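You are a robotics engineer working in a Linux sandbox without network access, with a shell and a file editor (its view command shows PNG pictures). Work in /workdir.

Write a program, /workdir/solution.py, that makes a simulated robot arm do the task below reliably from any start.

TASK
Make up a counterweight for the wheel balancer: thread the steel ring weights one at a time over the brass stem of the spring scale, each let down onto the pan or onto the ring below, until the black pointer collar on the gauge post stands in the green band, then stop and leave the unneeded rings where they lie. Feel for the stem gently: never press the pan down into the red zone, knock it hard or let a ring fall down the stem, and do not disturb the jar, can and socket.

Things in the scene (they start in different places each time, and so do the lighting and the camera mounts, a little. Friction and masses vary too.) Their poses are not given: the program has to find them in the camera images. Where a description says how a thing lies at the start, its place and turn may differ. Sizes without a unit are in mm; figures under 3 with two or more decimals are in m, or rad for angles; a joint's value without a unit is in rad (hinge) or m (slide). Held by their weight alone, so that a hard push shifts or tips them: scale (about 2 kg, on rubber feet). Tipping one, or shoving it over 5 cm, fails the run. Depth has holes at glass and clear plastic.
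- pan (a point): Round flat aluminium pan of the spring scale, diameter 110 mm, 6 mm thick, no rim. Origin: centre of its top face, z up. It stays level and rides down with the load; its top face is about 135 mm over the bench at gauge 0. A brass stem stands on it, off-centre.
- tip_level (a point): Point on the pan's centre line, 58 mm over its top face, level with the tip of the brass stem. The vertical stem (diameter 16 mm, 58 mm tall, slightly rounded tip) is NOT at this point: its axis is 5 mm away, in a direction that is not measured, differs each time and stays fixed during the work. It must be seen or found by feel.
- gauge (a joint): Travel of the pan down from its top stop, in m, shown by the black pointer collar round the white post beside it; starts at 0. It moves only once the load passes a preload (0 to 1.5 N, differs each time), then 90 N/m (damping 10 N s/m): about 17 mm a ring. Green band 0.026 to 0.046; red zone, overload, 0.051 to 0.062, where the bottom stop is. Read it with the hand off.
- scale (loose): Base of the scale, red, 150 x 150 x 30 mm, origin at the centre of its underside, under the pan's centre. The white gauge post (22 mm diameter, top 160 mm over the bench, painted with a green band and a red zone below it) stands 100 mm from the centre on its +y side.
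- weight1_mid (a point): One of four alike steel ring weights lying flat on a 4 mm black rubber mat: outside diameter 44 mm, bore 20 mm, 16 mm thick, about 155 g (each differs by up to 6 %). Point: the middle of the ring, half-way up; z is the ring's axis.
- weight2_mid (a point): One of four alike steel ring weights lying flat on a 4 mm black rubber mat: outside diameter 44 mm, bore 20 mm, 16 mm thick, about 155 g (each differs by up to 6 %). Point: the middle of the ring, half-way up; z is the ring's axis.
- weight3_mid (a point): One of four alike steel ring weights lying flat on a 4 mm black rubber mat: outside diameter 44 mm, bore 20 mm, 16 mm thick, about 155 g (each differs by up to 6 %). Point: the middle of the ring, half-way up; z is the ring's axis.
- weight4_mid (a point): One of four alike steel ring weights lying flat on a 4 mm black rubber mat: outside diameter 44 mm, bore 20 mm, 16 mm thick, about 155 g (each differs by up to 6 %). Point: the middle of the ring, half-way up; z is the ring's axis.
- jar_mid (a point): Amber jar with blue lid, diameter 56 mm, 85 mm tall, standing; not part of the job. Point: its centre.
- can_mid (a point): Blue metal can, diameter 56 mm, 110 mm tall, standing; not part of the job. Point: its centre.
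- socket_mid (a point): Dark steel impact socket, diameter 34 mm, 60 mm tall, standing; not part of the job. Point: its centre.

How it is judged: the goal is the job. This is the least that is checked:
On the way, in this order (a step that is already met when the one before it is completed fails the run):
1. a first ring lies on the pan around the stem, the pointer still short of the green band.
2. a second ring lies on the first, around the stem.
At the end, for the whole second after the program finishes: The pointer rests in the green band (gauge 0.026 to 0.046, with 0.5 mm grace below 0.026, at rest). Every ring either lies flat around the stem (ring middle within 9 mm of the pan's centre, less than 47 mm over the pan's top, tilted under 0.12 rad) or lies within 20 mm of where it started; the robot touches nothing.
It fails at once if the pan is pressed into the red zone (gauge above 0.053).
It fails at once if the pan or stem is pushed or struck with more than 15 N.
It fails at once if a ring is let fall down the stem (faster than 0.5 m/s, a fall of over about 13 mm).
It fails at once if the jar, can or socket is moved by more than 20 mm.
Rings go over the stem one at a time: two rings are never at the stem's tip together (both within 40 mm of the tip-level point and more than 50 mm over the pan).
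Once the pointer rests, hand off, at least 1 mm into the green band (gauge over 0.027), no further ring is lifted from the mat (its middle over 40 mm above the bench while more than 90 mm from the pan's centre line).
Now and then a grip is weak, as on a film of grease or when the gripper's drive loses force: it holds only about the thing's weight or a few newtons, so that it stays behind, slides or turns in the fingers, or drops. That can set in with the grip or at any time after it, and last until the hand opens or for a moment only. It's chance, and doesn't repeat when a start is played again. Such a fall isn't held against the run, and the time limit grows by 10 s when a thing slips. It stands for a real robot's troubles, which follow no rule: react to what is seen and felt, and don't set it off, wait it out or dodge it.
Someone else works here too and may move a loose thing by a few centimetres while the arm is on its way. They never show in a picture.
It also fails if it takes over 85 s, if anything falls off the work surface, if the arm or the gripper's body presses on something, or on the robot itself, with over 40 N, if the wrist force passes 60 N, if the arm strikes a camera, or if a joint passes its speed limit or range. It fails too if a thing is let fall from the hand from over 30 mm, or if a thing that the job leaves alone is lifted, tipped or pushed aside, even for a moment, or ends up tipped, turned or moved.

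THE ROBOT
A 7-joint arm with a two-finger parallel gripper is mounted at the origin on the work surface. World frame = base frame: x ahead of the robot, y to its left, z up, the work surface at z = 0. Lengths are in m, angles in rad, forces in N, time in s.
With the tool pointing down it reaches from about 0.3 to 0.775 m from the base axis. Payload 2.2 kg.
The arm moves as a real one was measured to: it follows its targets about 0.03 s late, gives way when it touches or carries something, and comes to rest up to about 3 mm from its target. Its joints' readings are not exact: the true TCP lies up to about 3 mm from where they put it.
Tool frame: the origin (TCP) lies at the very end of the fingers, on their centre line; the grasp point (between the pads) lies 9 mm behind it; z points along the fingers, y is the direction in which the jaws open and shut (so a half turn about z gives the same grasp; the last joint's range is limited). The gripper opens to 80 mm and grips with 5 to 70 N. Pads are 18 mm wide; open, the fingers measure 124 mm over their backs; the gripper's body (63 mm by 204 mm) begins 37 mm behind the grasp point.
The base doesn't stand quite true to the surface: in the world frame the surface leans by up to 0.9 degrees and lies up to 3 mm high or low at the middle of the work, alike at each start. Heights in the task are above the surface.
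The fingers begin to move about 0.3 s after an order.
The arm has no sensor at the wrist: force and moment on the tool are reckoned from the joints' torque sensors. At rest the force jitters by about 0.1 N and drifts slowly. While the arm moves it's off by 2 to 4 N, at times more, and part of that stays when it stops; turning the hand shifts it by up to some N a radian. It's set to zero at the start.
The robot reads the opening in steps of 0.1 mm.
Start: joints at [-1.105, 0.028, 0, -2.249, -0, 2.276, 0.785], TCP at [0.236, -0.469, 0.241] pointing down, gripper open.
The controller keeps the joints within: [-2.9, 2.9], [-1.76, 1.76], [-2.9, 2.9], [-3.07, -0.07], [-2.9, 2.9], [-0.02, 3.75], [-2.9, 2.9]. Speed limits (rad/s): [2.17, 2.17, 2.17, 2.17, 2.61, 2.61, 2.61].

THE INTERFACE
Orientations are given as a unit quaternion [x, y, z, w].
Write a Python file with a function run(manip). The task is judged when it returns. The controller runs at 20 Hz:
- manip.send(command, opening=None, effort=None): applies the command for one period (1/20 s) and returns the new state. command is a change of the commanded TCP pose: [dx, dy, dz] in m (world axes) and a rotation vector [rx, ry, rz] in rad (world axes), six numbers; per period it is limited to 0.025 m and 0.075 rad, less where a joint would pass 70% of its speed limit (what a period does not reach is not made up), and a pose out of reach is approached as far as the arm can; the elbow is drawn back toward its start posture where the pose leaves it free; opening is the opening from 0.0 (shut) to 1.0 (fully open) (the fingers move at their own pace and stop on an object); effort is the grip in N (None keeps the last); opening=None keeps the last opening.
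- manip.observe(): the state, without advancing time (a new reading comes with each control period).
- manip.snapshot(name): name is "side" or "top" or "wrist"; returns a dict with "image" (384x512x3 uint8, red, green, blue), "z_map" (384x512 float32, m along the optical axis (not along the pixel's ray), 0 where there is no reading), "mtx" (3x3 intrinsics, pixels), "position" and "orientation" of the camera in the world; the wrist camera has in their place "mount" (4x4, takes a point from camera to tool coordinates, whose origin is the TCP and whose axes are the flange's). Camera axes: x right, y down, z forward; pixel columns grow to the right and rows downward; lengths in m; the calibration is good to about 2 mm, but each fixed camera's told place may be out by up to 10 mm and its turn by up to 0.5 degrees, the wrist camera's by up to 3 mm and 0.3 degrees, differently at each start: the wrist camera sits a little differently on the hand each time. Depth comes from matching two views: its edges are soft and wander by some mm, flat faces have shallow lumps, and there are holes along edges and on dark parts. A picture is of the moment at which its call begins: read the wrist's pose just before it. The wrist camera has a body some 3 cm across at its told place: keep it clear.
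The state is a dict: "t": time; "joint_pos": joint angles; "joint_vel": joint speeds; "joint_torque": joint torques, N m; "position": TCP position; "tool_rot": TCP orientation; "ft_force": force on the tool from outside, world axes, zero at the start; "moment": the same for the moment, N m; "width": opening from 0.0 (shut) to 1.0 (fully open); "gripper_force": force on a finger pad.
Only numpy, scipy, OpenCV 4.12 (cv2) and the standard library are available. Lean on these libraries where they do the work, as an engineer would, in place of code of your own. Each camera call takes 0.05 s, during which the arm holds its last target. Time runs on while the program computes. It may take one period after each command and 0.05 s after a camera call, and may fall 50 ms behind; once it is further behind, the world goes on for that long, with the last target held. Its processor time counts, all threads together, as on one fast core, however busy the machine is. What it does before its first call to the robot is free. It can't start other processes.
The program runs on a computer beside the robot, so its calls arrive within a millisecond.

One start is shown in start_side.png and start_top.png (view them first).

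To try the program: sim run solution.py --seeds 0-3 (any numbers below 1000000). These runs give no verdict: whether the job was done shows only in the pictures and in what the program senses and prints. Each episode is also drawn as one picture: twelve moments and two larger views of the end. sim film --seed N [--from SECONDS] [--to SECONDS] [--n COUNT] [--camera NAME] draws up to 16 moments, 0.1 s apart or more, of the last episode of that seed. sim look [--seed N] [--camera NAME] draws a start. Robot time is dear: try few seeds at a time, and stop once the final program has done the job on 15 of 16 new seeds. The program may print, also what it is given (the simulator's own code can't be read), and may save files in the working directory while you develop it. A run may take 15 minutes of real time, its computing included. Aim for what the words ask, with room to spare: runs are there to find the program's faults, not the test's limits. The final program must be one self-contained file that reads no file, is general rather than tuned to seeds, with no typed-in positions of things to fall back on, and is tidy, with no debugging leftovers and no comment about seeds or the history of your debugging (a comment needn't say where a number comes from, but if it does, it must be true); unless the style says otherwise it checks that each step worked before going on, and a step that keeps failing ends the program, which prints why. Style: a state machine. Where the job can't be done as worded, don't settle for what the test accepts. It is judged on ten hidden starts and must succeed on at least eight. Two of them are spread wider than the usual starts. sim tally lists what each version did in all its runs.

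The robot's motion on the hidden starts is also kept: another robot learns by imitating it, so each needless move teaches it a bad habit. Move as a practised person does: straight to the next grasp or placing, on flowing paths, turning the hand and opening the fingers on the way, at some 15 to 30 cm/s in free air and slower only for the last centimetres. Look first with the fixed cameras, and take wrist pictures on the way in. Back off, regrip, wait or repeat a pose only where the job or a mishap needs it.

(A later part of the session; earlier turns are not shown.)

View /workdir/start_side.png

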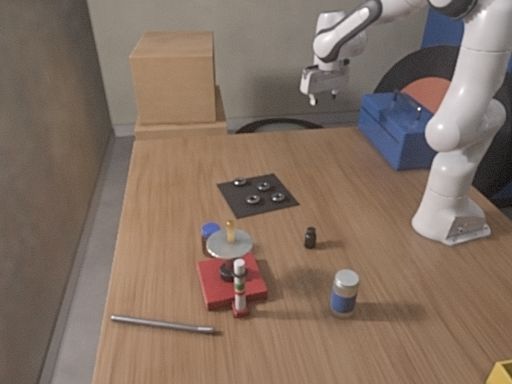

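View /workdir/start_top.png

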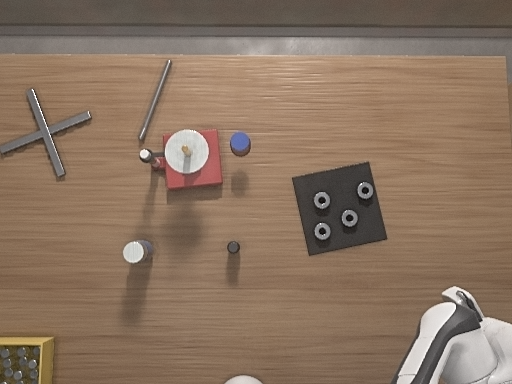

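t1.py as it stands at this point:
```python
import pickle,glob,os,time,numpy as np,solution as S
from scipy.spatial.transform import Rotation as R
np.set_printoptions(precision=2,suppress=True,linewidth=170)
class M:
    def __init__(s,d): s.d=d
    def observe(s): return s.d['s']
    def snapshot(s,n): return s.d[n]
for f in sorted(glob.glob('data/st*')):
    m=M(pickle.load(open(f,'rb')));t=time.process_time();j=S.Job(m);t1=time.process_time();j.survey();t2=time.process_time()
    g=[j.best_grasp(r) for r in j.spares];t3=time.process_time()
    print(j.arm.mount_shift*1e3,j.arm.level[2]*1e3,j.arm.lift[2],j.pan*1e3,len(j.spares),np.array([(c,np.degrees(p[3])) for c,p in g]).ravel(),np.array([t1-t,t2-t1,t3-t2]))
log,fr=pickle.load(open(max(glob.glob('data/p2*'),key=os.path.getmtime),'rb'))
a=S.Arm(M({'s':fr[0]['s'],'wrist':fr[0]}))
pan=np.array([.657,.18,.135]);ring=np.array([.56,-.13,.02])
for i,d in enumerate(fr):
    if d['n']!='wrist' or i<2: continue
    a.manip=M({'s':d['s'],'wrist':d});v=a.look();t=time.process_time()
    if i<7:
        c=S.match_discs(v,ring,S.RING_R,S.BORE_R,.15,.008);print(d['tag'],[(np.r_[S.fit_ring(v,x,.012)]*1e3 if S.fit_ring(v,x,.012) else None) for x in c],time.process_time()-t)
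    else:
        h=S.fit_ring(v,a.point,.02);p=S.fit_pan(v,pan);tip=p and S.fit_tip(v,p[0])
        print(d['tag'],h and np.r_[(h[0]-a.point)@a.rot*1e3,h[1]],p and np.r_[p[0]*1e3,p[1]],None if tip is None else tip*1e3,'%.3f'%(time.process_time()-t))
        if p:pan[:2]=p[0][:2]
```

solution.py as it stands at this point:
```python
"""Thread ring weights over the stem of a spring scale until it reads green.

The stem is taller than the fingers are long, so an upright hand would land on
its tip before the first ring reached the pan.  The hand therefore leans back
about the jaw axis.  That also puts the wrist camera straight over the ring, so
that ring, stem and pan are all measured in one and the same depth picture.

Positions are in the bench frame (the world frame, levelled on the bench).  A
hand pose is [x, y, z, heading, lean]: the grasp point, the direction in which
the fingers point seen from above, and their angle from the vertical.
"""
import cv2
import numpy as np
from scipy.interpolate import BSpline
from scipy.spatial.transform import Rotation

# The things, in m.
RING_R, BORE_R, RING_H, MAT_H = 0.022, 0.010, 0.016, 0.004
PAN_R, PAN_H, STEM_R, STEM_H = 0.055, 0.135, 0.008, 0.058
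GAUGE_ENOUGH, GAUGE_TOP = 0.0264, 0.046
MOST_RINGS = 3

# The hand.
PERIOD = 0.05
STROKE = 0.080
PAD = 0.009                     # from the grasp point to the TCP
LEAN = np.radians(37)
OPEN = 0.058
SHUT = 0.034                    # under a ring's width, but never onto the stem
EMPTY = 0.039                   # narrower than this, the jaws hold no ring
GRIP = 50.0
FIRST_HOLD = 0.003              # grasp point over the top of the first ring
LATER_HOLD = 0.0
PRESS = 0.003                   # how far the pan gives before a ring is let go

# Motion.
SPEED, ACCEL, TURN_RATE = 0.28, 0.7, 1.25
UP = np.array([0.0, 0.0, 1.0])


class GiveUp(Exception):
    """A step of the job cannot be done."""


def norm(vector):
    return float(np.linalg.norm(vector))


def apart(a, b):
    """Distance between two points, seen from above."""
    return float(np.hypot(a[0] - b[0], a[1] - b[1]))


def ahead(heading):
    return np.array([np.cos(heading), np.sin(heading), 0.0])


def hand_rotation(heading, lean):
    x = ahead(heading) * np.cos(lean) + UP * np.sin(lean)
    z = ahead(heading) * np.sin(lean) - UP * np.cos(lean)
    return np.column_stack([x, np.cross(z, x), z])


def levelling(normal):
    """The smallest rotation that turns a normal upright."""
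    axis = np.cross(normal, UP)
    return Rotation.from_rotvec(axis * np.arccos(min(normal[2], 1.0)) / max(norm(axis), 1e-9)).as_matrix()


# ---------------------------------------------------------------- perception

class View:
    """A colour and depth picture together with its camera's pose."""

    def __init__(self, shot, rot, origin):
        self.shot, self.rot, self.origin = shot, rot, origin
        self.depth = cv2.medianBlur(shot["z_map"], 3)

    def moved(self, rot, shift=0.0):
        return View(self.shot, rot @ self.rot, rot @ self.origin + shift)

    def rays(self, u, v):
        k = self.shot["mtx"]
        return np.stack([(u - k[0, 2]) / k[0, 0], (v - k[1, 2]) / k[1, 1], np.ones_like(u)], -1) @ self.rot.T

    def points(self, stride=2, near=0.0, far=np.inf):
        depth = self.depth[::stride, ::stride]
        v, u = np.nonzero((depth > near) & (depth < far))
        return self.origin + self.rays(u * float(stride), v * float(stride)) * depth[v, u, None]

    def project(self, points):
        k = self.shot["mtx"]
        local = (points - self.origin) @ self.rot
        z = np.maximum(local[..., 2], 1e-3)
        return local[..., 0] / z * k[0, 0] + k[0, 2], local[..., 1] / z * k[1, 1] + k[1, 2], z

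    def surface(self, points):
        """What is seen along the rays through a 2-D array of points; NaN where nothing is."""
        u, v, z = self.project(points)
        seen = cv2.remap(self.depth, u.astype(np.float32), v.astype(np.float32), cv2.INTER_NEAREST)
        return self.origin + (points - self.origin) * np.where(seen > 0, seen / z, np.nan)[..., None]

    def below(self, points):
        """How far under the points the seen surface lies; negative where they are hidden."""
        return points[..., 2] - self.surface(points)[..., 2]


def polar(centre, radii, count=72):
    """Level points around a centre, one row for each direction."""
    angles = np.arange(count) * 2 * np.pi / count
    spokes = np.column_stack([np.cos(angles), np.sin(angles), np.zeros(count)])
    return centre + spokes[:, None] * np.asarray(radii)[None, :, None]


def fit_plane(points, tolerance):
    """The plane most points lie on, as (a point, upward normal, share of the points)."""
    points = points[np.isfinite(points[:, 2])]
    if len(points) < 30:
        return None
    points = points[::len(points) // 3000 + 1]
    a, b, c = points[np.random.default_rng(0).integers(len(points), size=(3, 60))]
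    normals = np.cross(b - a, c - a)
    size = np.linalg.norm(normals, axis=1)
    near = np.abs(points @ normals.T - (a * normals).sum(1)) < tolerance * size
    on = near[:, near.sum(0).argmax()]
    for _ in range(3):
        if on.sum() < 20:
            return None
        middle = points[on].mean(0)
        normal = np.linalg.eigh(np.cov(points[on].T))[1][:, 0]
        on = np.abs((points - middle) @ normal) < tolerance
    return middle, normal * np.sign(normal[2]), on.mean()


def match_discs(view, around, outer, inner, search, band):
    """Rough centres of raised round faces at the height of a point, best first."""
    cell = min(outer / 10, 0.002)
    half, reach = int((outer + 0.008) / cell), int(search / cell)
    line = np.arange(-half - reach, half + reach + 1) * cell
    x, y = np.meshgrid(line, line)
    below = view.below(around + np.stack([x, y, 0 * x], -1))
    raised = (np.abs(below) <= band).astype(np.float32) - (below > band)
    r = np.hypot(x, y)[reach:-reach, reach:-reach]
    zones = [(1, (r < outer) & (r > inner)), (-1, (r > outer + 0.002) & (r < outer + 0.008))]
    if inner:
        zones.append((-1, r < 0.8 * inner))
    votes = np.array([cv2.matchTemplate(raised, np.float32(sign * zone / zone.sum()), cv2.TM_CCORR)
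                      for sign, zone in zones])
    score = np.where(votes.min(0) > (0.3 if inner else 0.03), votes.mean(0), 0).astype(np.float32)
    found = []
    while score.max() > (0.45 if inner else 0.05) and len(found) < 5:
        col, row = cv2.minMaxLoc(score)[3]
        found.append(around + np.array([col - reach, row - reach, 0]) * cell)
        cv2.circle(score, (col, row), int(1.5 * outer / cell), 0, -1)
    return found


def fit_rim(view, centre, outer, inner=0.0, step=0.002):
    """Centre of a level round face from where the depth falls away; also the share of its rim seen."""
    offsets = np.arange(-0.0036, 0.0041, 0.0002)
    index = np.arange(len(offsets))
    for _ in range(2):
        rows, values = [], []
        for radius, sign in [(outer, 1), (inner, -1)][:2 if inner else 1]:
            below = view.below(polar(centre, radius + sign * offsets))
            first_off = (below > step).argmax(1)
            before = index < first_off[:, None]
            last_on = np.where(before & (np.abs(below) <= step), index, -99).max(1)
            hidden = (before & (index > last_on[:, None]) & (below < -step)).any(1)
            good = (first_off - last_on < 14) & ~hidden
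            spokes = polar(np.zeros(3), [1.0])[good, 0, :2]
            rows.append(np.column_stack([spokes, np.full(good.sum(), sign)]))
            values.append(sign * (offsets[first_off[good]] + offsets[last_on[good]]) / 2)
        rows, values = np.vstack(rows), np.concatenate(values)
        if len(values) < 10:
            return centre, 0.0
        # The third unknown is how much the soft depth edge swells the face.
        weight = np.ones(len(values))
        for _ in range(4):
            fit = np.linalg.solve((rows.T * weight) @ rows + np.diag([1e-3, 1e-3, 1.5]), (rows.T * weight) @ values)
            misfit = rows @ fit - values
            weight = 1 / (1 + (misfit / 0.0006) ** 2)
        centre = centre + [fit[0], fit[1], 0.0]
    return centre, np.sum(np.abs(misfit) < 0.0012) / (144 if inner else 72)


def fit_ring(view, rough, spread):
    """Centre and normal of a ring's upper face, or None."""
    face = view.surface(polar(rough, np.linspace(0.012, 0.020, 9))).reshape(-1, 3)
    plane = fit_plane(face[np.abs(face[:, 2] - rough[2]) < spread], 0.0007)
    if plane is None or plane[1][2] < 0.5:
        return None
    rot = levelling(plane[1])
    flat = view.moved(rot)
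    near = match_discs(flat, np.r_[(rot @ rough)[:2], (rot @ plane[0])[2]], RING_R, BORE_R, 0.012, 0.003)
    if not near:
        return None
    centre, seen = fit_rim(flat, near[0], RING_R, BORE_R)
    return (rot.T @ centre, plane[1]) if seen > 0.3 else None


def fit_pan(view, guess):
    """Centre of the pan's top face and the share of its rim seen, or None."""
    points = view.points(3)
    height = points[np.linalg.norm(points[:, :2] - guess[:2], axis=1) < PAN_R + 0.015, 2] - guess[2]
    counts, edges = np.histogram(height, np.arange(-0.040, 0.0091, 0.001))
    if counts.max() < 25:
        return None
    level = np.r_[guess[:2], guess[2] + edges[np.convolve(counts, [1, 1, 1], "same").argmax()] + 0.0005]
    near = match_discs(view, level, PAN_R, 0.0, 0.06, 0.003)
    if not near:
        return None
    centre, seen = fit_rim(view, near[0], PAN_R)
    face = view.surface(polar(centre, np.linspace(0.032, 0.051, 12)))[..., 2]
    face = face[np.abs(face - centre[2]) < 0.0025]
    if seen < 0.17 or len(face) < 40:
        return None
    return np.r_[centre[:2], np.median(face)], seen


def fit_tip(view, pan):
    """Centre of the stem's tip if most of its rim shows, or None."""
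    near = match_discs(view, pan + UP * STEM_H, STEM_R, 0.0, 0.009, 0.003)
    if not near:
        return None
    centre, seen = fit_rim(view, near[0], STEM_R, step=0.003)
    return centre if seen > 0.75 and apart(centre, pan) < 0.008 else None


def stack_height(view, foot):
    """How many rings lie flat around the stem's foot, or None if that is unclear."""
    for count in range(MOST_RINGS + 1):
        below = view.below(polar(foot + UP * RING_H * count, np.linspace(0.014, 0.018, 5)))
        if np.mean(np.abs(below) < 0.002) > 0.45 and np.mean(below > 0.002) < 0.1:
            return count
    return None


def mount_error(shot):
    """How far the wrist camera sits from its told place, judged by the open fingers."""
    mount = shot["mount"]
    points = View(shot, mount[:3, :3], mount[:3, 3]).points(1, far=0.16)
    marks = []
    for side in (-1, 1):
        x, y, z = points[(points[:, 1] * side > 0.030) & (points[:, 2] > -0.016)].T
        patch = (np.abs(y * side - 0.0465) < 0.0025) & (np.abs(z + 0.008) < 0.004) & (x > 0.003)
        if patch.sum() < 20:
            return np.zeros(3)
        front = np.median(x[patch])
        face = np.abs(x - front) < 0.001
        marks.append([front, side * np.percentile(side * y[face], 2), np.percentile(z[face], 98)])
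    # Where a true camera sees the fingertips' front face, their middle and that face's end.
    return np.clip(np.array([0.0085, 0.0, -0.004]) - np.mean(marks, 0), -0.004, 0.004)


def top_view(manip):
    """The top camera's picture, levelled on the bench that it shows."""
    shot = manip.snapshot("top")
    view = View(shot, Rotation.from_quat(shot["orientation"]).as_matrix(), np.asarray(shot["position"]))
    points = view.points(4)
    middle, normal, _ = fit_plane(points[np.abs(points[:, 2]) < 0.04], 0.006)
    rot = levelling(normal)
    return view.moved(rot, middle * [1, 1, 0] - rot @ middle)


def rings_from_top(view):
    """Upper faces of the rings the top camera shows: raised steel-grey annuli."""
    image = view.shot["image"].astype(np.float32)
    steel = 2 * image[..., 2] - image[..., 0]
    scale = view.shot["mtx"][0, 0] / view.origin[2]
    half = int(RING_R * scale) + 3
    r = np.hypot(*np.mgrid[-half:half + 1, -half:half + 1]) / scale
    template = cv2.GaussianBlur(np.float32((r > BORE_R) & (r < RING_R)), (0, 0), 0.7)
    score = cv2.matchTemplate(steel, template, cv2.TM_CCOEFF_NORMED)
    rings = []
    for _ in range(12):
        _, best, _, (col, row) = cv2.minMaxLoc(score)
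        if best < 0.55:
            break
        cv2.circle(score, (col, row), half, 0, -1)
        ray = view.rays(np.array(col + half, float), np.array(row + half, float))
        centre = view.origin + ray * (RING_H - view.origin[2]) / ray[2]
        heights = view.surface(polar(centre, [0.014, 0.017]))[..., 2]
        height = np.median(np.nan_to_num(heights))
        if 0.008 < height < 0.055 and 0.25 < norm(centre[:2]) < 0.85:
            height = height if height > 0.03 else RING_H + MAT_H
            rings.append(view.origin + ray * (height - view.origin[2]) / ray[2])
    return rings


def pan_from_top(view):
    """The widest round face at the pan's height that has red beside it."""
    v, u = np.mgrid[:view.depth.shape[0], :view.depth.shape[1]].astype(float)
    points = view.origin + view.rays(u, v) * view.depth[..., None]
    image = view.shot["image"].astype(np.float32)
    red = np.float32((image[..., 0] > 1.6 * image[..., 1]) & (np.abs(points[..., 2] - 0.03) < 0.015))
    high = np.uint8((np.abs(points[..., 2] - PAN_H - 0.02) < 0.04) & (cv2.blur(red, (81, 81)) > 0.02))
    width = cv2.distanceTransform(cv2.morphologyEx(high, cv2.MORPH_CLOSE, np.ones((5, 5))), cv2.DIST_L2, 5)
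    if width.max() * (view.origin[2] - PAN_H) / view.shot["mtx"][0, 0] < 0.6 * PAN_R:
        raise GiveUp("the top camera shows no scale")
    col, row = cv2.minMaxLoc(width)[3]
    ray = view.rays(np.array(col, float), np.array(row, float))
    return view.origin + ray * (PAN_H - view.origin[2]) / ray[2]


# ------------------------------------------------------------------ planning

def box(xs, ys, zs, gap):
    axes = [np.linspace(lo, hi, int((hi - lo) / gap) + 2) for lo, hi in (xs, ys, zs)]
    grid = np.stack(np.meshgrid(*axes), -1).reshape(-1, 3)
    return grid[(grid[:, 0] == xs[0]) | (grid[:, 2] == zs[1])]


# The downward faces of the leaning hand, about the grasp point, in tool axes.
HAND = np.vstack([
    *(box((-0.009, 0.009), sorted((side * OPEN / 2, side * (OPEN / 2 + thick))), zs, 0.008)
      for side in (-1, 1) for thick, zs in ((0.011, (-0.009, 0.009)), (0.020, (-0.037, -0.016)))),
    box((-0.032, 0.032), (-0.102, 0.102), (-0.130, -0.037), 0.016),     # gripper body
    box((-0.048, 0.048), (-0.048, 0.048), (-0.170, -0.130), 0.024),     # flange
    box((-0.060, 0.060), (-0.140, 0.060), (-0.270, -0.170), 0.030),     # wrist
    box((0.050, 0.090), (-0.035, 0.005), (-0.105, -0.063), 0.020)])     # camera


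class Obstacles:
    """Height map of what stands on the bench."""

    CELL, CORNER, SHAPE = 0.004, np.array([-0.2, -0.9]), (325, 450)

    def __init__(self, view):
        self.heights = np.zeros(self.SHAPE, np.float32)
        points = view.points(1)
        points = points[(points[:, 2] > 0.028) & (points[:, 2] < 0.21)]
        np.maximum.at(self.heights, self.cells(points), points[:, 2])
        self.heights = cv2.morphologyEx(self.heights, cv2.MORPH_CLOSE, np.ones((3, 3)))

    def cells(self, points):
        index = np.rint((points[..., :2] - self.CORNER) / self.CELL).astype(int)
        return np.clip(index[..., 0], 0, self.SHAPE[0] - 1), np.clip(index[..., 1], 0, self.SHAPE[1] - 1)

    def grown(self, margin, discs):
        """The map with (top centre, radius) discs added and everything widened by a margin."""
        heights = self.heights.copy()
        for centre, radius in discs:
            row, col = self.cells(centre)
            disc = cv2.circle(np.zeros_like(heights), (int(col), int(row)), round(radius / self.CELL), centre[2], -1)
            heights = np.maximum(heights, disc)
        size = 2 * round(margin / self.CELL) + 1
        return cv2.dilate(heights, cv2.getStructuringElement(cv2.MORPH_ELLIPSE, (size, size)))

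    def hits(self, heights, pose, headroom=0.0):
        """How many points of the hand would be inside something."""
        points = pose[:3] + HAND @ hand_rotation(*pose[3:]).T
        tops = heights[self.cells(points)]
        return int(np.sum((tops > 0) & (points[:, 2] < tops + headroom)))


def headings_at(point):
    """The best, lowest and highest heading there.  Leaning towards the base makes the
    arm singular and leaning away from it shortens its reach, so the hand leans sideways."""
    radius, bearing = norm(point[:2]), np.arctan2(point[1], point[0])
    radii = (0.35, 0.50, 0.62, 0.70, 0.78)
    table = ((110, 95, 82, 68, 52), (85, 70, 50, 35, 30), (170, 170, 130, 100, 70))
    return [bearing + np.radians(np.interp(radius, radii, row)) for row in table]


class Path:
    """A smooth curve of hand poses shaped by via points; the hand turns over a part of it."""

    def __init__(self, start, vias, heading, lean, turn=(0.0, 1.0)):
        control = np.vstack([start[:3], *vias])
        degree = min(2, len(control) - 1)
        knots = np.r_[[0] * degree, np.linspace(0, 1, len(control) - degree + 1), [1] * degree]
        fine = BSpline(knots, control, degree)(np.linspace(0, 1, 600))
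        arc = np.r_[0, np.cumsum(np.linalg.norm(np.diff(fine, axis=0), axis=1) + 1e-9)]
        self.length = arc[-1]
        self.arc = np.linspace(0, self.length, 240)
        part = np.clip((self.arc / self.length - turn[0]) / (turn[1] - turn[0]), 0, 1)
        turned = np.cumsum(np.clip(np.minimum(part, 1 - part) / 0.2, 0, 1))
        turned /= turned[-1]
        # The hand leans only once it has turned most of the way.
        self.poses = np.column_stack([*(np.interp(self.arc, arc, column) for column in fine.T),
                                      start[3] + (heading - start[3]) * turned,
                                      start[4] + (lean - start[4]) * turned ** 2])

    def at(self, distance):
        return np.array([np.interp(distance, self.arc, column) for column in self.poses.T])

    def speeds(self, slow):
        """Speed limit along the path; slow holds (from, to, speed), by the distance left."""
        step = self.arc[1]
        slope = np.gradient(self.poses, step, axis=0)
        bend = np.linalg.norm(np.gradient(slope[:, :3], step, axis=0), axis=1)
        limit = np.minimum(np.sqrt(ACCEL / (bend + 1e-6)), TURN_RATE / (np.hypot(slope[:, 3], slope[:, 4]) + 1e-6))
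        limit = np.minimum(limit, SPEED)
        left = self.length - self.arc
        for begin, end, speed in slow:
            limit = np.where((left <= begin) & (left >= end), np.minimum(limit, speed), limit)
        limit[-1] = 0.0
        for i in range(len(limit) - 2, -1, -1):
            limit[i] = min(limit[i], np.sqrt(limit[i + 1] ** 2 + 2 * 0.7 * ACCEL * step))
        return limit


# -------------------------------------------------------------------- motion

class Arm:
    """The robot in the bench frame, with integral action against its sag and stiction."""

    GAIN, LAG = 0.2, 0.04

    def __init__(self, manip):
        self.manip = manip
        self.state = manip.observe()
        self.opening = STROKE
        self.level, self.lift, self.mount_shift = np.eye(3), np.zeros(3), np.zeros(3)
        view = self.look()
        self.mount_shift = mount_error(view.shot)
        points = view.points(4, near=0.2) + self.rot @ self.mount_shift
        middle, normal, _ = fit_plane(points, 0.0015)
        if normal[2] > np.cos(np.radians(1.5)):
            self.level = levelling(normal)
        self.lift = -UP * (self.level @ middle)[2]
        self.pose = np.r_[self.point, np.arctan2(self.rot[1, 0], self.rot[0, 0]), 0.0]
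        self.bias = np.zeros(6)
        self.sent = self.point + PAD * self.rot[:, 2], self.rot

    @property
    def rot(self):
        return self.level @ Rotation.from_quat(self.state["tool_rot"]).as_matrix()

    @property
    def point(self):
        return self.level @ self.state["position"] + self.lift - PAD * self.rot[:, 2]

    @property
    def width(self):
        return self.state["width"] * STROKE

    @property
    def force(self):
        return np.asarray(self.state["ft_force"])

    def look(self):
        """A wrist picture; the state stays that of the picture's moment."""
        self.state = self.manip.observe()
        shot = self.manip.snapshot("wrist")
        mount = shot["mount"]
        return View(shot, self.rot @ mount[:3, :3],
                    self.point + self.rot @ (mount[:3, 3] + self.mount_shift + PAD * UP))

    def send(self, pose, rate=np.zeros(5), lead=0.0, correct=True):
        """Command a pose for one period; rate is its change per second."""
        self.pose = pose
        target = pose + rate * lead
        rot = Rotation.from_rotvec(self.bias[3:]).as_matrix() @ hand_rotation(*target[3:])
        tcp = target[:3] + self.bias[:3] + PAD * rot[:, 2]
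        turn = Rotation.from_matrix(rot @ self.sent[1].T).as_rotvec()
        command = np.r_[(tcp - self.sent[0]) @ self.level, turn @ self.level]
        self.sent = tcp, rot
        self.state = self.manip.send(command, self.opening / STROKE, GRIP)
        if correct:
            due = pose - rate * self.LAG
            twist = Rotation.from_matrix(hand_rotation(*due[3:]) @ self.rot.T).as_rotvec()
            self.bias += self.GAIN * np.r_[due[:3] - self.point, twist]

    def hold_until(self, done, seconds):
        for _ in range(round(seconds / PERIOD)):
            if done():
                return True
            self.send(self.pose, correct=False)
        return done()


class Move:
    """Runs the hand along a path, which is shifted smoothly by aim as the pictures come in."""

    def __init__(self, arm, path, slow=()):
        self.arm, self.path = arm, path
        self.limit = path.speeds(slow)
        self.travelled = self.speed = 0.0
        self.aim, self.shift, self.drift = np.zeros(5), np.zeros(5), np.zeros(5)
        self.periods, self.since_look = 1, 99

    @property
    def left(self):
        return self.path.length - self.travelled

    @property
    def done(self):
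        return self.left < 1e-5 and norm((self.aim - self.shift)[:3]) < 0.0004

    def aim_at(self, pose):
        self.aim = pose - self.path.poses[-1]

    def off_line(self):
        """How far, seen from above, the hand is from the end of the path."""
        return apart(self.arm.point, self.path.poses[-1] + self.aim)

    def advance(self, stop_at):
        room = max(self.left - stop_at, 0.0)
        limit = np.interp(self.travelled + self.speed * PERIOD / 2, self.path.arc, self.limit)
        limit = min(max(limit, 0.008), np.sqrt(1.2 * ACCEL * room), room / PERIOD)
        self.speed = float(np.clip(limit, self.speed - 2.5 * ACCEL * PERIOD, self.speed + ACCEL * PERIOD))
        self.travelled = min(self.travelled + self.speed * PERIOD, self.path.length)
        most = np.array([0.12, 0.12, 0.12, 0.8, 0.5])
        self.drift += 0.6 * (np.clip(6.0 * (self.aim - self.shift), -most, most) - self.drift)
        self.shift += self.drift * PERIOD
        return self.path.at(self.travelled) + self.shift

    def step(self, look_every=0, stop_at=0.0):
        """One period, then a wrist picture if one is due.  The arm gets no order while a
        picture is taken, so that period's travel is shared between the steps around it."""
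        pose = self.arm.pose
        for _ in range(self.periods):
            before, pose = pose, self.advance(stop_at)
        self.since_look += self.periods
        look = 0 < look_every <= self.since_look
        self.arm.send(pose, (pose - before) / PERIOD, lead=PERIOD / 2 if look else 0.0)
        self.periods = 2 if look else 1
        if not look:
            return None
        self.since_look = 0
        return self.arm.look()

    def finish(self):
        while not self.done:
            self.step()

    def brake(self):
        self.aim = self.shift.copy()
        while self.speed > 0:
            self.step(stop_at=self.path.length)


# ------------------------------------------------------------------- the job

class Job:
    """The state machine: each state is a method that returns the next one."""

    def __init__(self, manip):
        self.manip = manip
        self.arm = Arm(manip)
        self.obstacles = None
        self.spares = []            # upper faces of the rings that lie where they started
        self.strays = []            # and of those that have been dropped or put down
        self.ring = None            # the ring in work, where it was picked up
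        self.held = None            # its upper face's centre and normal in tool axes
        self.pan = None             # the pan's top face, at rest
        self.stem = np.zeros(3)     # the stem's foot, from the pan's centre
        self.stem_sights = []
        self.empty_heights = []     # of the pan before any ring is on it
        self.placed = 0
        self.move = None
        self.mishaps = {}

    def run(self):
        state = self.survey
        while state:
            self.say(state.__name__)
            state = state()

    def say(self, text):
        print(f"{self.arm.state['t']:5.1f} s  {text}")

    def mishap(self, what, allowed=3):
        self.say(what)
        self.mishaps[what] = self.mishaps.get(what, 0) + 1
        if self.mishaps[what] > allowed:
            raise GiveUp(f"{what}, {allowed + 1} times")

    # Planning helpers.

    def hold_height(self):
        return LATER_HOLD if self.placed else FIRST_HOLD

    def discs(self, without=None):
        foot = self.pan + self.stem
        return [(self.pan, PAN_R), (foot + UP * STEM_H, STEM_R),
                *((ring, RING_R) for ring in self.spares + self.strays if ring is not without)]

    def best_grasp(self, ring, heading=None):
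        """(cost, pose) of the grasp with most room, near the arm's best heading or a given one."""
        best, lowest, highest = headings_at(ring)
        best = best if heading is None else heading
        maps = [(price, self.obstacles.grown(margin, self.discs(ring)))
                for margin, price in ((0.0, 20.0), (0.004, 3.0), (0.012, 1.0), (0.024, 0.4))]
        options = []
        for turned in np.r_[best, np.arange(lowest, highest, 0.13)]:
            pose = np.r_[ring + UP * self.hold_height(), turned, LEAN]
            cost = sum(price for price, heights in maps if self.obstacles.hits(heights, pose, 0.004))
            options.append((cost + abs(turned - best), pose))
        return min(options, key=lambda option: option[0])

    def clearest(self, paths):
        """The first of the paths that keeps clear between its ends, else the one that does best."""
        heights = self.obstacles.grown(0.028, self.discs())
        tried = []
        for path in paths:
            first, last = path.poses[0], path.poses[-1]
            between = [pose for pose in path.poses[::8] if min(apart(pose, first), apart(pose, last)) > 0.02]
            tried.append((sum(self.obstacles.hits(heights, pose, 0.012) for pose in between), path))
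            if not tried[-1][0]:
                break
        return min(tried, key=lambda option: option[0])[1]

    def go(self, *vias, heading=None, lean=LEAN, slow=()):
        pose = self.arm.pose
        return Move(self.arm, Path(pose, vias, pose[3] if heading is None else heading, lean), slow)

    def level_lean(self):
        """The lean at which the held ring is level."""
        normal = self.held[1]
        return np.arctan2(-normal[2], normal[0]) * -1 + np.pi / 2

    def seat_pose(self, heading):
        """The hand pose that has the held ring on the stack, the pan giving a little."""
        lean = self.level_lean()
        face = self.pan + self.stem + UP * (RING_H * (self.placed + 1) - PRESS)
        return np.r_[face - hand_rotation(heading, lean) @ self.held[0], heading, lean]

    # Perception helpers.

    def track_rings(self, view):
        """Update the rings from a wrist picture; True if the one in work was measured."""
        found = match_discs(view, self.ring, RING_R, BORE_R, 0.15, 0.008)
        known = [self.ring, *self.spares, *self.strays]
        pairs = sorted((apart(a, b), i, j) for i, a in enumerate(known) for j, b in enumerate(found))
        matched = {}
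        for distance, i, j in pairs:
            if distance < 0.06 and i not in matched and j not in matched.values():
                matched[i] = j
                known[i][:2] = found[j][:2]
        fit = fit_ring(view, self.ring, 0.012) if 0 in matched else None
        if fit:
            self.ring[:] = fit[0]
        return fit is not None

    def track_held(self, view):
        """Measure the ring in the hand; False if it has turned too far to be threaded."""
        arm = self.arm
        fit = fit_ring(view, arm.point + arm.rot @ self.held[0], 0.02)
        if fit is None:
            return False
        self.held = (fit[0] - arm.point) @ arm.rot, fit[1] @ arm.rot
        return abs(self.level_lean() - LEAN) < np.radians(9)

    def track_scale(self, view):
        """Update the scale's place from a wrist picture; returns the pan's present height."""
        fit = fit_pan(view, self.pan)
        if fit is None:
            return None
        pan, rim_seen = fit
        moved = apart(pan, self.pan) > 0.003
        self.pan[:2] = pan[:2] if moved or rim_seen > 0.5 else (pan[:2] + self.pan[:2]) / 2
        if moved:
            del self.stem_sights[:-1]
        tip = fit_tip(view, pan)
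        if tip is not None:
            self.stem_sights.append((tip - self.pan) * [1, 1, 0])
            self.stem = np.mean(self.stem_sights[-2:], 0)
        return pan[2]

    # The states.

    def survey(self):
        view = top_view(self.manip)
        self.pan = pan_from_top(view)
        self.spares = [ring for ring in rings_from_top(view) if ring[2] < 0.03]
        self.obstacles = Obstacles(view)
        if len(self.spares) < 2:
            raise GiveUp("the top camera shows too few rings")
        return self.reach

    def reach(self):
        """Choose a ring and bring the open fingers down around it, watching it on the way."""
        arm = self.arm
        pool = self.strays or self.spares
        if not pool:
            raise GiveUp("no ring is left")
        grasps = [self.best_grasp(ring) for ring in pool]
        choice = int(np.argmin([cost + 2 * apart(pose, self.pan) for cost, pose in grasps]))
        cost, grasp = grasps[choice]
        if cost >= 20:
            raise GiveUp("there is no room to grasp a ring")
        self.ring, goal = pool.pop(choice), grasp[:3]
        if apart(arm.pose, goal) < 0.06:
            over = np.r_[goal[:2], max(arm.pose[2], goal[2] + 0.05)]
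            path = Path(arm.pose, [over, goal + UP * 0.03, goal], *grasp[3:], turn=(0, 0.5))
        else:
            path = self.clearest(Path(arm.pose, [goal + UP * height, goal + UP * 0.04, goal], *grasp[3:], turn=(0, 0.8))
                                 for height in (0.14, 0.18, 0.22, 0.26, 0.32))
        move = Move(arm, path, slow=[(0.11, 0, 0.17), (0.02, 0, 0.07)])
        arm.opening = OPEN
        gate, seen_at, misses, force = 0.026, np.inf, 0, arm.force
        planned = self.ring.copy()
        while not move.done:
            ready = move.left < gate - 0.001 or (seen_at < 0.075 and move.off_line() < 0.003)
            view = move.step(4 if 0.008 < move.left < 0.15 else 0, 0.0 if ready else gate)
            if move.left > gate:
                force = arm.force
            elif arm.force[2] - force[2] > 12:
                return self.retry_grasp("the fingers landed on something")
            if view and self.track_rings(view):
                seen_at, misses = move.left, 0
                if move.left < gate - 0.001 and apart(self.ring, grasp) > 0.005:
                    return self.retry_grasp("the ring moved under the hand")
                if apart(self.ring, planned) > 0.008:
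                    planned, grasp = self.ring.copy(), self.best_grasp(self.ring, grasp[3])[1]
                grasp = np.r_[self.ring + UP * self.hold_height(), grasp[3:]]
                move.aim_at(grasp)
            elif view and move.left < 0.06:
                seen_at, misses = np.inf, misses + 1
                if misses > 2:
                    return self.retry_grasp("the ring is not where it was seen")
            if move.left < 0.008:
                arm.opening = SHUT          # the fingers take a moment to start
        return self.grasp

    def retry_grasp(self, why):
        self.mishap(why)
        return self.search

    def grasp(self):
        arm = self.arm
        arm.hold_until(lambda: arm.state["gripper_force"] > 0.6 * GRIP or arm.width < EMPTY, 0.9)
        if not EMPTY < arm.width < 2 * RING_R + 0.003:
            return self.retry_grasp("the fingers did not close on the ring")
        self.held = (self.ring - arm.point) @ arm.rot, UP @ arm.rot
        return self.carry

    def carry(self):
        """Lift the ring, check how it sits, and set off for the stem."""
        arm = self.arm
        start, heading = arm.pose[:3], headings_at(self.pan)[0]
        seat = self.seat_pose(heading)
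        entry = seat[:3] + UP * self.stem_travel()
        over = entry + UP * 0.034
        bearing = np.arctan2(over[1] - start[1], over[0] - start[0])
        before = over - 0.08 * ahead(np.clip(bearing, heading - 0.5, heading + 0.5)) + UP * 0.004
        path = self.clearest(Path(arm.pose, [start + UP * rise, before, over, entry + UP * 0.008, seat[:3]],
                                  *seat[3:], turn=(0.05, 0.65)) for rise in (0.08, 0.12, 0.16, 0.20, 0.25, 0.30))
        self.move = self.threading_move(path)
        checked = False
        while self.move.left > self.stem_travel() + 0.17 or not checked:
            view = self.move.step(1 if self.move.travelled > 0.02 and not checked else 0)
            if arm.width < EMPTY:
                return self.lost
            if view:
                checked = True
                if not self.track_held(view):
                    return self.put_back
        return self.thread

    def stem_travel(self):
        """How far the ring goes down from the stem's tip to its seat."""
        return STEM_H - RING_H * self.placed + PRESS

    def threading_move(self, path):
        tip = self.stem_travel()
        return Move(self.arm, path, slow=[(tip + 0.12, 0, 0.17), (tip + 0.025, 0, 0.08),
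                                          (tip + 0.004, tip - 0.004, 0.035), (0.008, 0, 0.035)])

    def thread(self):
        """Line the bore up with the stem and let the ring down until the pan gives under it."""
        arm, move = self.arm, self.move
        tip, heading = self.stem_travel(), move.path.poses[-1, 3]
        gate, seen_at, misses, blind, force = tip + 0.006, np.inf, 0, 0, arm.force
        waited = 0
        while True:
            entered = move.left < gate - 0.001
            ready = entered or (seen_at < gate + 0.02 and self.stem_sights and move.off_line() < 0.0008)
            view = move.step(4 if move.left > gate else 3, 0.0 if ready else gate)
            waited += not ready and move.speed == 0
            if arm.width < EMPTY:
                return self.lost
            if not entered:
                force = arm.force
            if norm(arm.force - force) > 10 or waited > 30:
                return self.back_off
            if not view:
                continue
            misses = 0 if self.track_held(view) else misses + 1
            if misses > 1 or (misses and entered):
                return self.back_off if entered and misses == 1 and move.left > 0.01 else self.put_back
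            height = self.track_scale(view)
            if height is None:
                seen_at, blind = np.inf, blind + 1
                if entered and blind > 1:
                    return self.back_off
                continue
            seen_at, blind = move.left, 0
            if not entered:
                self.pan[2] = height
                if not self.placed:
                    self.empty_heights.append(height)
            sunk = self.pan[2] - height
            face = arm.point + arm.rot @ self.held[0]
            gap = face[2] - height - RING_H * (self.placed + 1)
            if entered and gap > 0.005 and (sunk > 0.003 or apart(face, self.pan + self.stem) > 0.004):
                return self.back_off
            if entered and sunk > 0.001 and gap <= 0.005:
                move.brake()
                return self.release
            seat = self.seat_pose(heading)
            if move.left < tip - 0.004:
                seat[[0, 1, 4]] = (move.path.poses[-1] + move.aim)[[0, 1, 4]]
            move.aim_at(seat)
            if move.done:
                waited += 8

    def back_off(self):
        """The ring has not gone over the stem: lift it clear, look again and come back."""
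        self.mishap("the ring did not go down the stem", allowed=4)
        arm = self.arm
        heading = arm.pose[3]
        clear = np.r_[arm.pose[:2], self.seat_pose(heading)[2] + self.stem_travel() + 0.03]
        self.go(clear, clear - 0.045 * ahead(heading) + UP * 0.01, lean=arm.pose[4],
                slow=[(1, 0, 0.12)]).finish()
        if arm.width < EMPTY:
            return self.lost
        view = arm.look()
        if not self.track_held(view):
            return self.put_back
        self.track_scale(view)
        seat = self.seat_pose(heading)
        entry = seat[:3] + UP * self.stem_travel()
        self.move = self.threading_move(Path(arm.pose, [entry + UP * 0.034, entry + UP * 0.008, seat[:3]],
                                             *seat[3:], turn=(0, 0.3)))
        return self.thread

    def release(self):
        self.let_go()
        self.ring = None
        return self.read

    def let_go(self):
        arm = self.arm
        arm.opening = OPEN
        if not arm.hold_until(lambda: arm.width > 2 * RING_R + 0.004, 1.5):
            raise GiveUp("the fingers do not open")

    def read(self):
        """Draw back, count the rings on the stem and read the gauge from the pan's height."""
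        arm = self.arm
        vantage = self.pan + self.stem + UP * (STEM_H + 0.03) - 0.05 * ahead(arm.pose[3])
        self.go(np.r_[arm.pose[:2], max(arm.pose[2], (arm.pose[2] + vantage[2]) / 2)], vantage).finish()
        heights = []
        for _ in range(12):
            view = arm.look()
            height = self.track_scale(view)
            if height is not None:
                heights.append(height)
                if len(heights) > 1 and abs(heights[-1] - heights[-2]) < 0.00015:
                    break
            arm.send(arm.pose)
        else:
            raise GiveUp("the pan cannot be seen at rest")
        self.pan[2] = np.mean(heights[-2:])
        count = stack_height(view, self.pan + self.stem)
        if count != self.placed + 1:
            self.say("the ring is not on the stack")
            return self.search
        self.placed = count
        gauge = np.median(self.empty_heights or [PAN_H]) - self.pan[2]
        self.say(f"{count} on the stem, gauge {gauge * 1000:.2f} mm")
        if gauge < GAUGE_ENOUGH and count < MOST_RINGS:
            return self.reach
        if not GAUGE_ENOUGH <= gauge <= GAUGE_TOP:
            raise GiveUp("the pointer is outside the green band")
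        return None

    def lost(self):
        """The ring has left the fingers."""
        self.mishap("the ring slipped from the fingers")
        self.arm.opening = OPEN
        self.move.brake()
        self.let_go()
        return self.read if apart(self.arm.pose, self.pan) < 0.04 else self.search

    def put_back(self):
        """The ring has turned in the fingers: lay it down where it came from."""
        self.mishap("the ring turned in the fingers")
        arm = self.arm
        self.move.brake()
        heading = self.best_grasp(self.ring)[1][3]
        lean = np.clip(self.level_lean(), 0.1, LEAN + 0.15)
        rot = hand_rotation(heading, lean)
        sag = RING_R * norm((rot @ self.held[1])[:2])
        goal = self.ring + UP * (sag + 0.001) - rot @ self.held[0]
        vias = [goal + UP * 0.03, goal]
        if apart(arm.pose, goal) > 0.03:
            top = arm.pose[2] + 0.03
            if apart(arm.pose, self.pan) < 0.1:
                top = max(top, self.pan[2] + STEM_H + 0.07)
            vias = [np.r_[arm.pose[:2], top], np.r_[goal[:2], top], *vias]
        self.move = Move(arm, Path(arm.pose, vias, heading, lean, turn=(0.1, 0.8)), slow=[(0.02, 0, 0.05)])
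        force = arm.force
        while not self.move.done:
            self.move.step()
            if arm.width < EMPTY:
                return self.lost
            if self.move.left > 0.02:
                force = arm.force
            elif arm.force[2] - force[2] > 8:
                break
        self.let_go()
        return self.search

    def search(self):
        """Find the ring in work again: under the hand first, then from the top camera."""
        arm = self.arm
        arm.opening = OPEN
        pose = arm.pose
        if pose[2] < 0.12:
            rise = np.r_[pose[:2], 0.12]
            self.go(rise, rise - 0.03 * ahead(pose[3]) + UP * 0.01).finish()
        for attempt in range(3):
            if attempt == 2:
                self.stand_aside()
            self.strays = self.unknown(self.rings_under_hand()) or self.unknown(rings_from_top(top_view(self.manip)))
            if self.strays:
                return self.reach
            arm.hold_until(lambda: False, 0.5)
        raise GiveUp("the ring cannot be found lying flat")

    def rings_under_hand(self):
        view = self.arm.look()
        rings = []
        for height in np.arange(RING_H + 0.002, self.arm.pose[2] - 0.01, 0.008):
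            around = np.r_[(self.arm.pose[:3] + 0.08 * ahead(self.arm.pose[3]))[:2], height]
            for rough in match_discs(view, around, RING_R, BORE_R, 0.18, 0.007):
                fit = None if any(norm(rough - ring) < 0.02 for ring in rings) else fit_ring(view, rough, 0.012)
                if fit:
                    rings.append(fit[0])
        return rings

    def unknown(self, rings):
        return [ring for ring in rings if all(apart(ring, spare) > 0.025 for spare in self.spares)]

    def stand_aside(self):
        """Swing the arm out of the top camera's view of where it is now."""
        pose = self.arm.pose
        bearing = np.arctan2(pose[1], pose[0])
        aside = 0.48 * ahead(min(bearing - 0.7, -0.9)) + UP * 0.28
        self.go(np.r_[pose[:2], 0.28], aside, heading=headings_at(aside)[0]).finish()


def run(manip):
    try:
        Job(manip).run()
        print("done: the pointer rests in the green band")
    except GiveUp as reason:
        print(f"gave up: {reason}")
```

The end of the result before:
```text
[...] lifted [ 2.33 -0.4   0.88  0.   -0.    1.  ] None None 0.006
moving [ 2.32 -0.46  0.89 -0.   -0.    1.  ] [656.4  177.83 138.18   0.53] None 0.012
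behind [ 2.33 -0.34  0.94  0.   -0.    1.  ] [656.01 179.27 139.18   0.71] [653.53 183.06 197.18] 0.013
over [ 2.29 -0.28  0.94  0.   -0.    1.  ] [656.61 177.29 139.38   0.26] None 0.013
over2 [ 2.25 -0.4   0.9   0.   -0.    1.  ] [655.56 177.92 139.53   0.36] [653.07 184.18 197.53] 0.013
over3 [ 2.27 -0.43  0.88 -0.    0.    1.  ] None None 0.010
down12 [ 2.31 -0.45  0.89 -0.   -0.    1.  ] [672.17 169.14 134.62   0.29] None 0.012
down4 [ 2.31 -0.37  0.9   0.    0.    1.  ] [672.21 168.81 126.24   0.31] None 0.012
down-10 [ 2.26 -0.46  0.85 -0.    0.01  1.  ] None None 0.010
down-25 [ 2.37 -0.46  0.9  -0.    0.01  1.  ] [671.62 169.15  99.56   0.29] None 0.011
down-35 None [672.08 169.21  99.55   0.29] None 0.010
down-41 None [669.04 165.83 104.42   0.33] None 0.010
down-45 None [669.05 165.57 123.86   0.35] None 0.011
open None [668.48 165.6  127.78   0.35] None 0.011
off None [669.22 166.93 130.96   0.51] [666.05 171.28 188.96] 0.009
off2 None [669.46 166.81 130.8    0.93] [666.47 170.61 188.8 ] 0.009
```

```bash
cd /workdir; cat > t2.py <<'E'
exec(open('t1.py').read().split('for f in')[0]);import cv2
log,fr=pickle.load(open(max(glob.glob('data/p2*'),key=os.path.getmtime),'rb'))
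a=S.Arm(M({'s':fr[0]['s'],'wrist':fr[0]}))
rows=[]
for i in(9,11,12,23):
    d=fr[i];a.manip=M({'s':d['s'],'wrist':d});v=a.look()
    p=S.fit_pan(v,np.array([.66,.175,.138]))[0];tip=S.fit_tip(v,p)
    h=S.fit_ring(v,a.point,.02)
    row=[]
    for c,r in((p,.055),(tip,.008),(h and h[0],.010)):
        if c is None: row.append(np.zeros((240,600,3),'u1'));continue
        P=S.polar(c,r+np.linspace(-.004,.004,120),600).transpose(1,0,2);u,w,z=v.project(P)
        im=cv2.remap(d['image'],u.astype('f4'),w.astype('f4'),cv2.INTER_LINEAR)[...,::-1].copy()
        b=v.below(P);cm=cv2.applyColorMap(np.clip(np.nan_to_num(b)/.03*200+50,0,255).astype('u1'),cv2.COLORMAP_TURBO);cm[np.isnan(b)]=0
        im[60,::4]=255;cm[60,::4]=255
        row.append(np.vstack([im,cm]))
    rows.append(np.hstack(row))
cv2.imwrite('m0.png',np.vstack(rows))
E
python3 t2.py
```

View /workdir/m0.png

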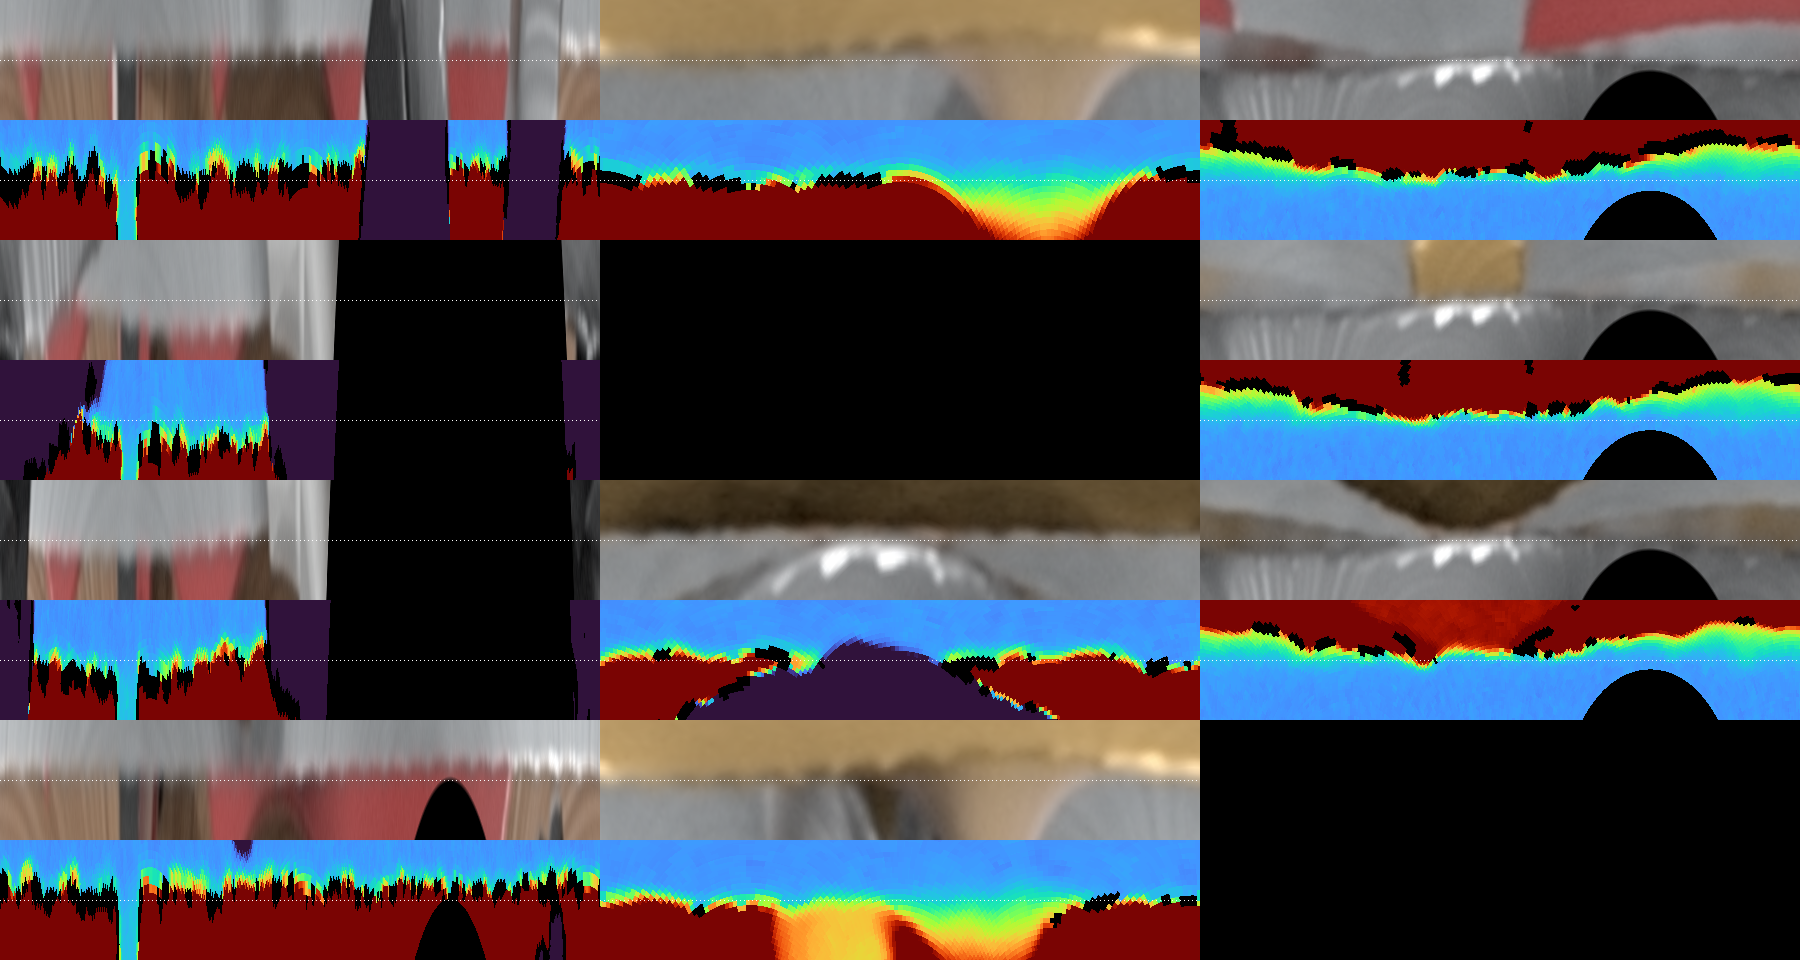

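```bash
cd /workdir; python3 - <<'E'
s=open('solution.py').read()
a=s.index("def fit_rim(");b=s.index("def fit_ring(")
s=s[:a]+'''def depth_edge(view, centre, radius, outward):
    """Per direction, how far off the given circle a level face ends; NaN where that is hidden."""
    offsets = np.arange(-0.0036, 0.0041, 0.0002) * outward
    index = np.arange(len(offsets))
    below = view.below(polar(centre, radius + offsets))
    first_off = (below > 0.002).argmax(1)
    before = index < first_off[:, None]
    last_on = np.where(before & (np.abs(below) <= 0.002), index, -len(index)).max(1)
    hidden = (before & (index > last_on[:, None]) & (below < -0.002)).any(1)
    return np.where((first_off - last_on < 14) & ~hidden, (offsets[first_off] + offsets[last_on]) / 2, np.nan)


def colour_edge(view, centre, radius, outward):
    """The same from where the colour turns warmer (outward 1) or greyer (-1), which is much
    sharper.  Depth only tells in which directions the edge stands free."""
    offsets = np.arange(-0.003, 0.0031, 0.0001)
    u, v, _ = view.project(polar(centre, radius + offsets))
    colour = cv2.remap(view.shot["image"], np.float32(u), np.float32(v), cv2.INTER_LINEAR).astype(np.float32)
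    warmth = cv2.GaussianBlur(colour[..., 0] - colour[..., 2], (0, 0), sigmaX=3, sigmaY=0.01)
    rise = np.maximum(np.diff(warmth, axis=1) * outward, 0)
    peak = np.where(rise > 0.5 * rise.max(1, keepdims=True), rise, 0) + 1e-9
    edge = peak @ (offsets[1:] + offsets[:-1]) / 2 / peak.sum(1)
    below = view.below(polar(centre, radius + np.array([-0.004, 0.0, 0.001, 0.002, 0.003])))
    free = (np.abs(below[:, 0]) < 0.003) & ~(below[:, :3] < -0.003).any(1) & (below[:, 1:4] > 0.020).any(1)
    return np.where(free & (rise.sum(1) > 12), edge, np.nan)


def fit_circles(view, centre, edges):
    """Centre of concentric level circles, given as (edge finder, radius, sign), and the share of them seen."""
    spokes = polar(np.zeros(3), [1.0])[:, 0, :2]
    for _ in range(2):
        rows = np.vstack([np.c_[spokes, np.full(len(spokes), sign)] for _, _, sign in edges])
        values = np.concatenate([edge(view, centre, radius, sign) for edge, radius, sign in edges])
        good = np.isfinite(values)
        if good.sum() < 10:
            return centre, 0.0
        rows, values, weight = rows[good], values[good], np.ones(good.sum())
        # The third unknown is how much the face looks swollen or shrunk.
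        for _ in range(4):
            fit = np.linalg.solve((rows.T * weight) @ rows + np.diag([1e-3, 1e-3, 0.5]), (rows.T * weight) @ values)
            misfit = rows @ fit - values
            weight = 1 / (1 + (misfit / 0.0005) ** 2)
        centre = centre + [fit[0], fit[1], 0.0]
    return centre, np.sum(np.abs(misfit) < 0.001) / len(good)


'''+s[b:]
s=s.replace("fit_rim(flat, near[0], RING_R, BORE_R)","fit_circles(flat, near[0], [(depth_edge, RING_R, 1), (depth_edge, BORE_R, -1)])")
s=s.replace("fit_rim(view, near[0], PAN_R)","fit_circles(view, near[0], [(colour_edge, PAN_R, 1)])")
s=s.replace("fit_rim(view, near[0], STEM_R, step=0.003)","fit_circles(view, near[0], [(colour_edge, STEM_R, -1)])").replace("seen > 0.75 and","seen > 0.5 and")
s=s.replace("np.arctan2(-normal[2], normal[0]) * -1 + np.pi / 2","np.arctan2(normal[0], -normal[2])")
s=s.replace("""        heights = self.heights.copy()
        for centre, radius in discs:
            row, col = self.cells(centre)
            disc = cv2.circle(np.zeros_like(heights), (int(col), int(row)), round(radius / self.CELL), centre[2], -1)
            heights = np.maximum(heights, disc)
        size = 2 * round(margin / self.CELL) + 1
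        return cv2.dilate(heights, cv2""","""        heights = np.zeros_like(self.heights)
        for centre, radius in sorted(discs, key=lambda disc: disc[0][2]):
            row, col = self.cells(centre)
            cv2.circle(heights, (int(col), int(row)), round(radius / self.CELL), centre[2], -1)
        size = 2 * round(margin / self.CELL) + 1
        return cv2.dilate(np.maximum(heights, self.heights), cv2""")
s=s.replace("return np.column_stack([x, np.cross(z, x), z])","return np.array([x, [np.sin(heading), -np.cos(heading), 0.0], z]).T")
s=s.replace("def run(manip):\n","def run(manip):\n    cv2.setNumThreads(1)\n")
s=s.replace("""        self.pan[:2] = pan[:2] if moved or rim_seen > 0.5 else (pan[:2] + self.pan[:2]) / 2
""","""        if moved or rim_seen > 0.5:
            self.pan[:2] = pan[:2]
""")
s=s.replace("if seen < 0.17 or","if seen < 0.14 or")
open('solution.py','w').write(s)
E
OMP_NUM_THREADS=1 python3 t1.py | tail -17; python3 -c "
import solution as S,numpy as np;print(np.linalg.det(S.hand_rotation(1,.5)))"
```

```text
closed [array([609.87, -66.22,  22.15,  -1.23,  -3.94, 999.99]), array([ 548.91, -132.23,   22.18,    0.21,   -1.09, 1000.  ])] 0.019232302999999895
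lifted [ 2.31 -0.38  0.86  0.   -0.    1.  ] None None 0.006
moving [ 2.33 -0.51  0.9  -0.   -0.    1.  ] [656.82 178.95 138.2    0.39] None 0.012
behind [ 2.35 -0.35  0.96  0.   -0.    1.  ] [655.97 179.58 139.2    0.72] [653.79 183.31 197.2 ] 0.013
over [ 2.31 -0.29  0.95  0.   -0.    1.  ] [655.73 179.31 139.36   0.26] None 0.013
over2 [ 2.26 -0.4   0.91  0.   -0.    1.  ] [655.55 179.45 139.49   0.35] [653.03 184.01 197.49] 0.014
over3 [ 2.27 -0.43  0.88 -0.    0.    1.  ] None None 0.010
down12 [ 2.28 -0.46  0.88 -0.   -0.    1.  ] [672.05 170.28 134.7    0.24] None 0.012
down4 [ 2.32 -0.38  0.91  0.    0.    1.  ] [671.92 170.18 126.12   0.21] None 0.012
down-10 [ 2.26 -0.46  0.85 -0.    0.01  1.  ] None None 0.009
down-25 [ 2.39 -0.49  0.91 -0.    0.01  1.  ] None None 0.010
down-35 None [671.87 169.84  99.52   0.29] None 0.010
down-41 None [668.89 166.74 104.41   0.31] None 0.011
down-45 None None None 0.008
open None [668.54 167.11 127.75   0.32] None 0.011
off None [669.21 167.43 130.94   0.51] [666.41 171.43 188.94] 0.010
off2 None [669.35 167.13 130.79   0.89] [666.73 170.95 188.79] 0.009
1.0000000000000002
```

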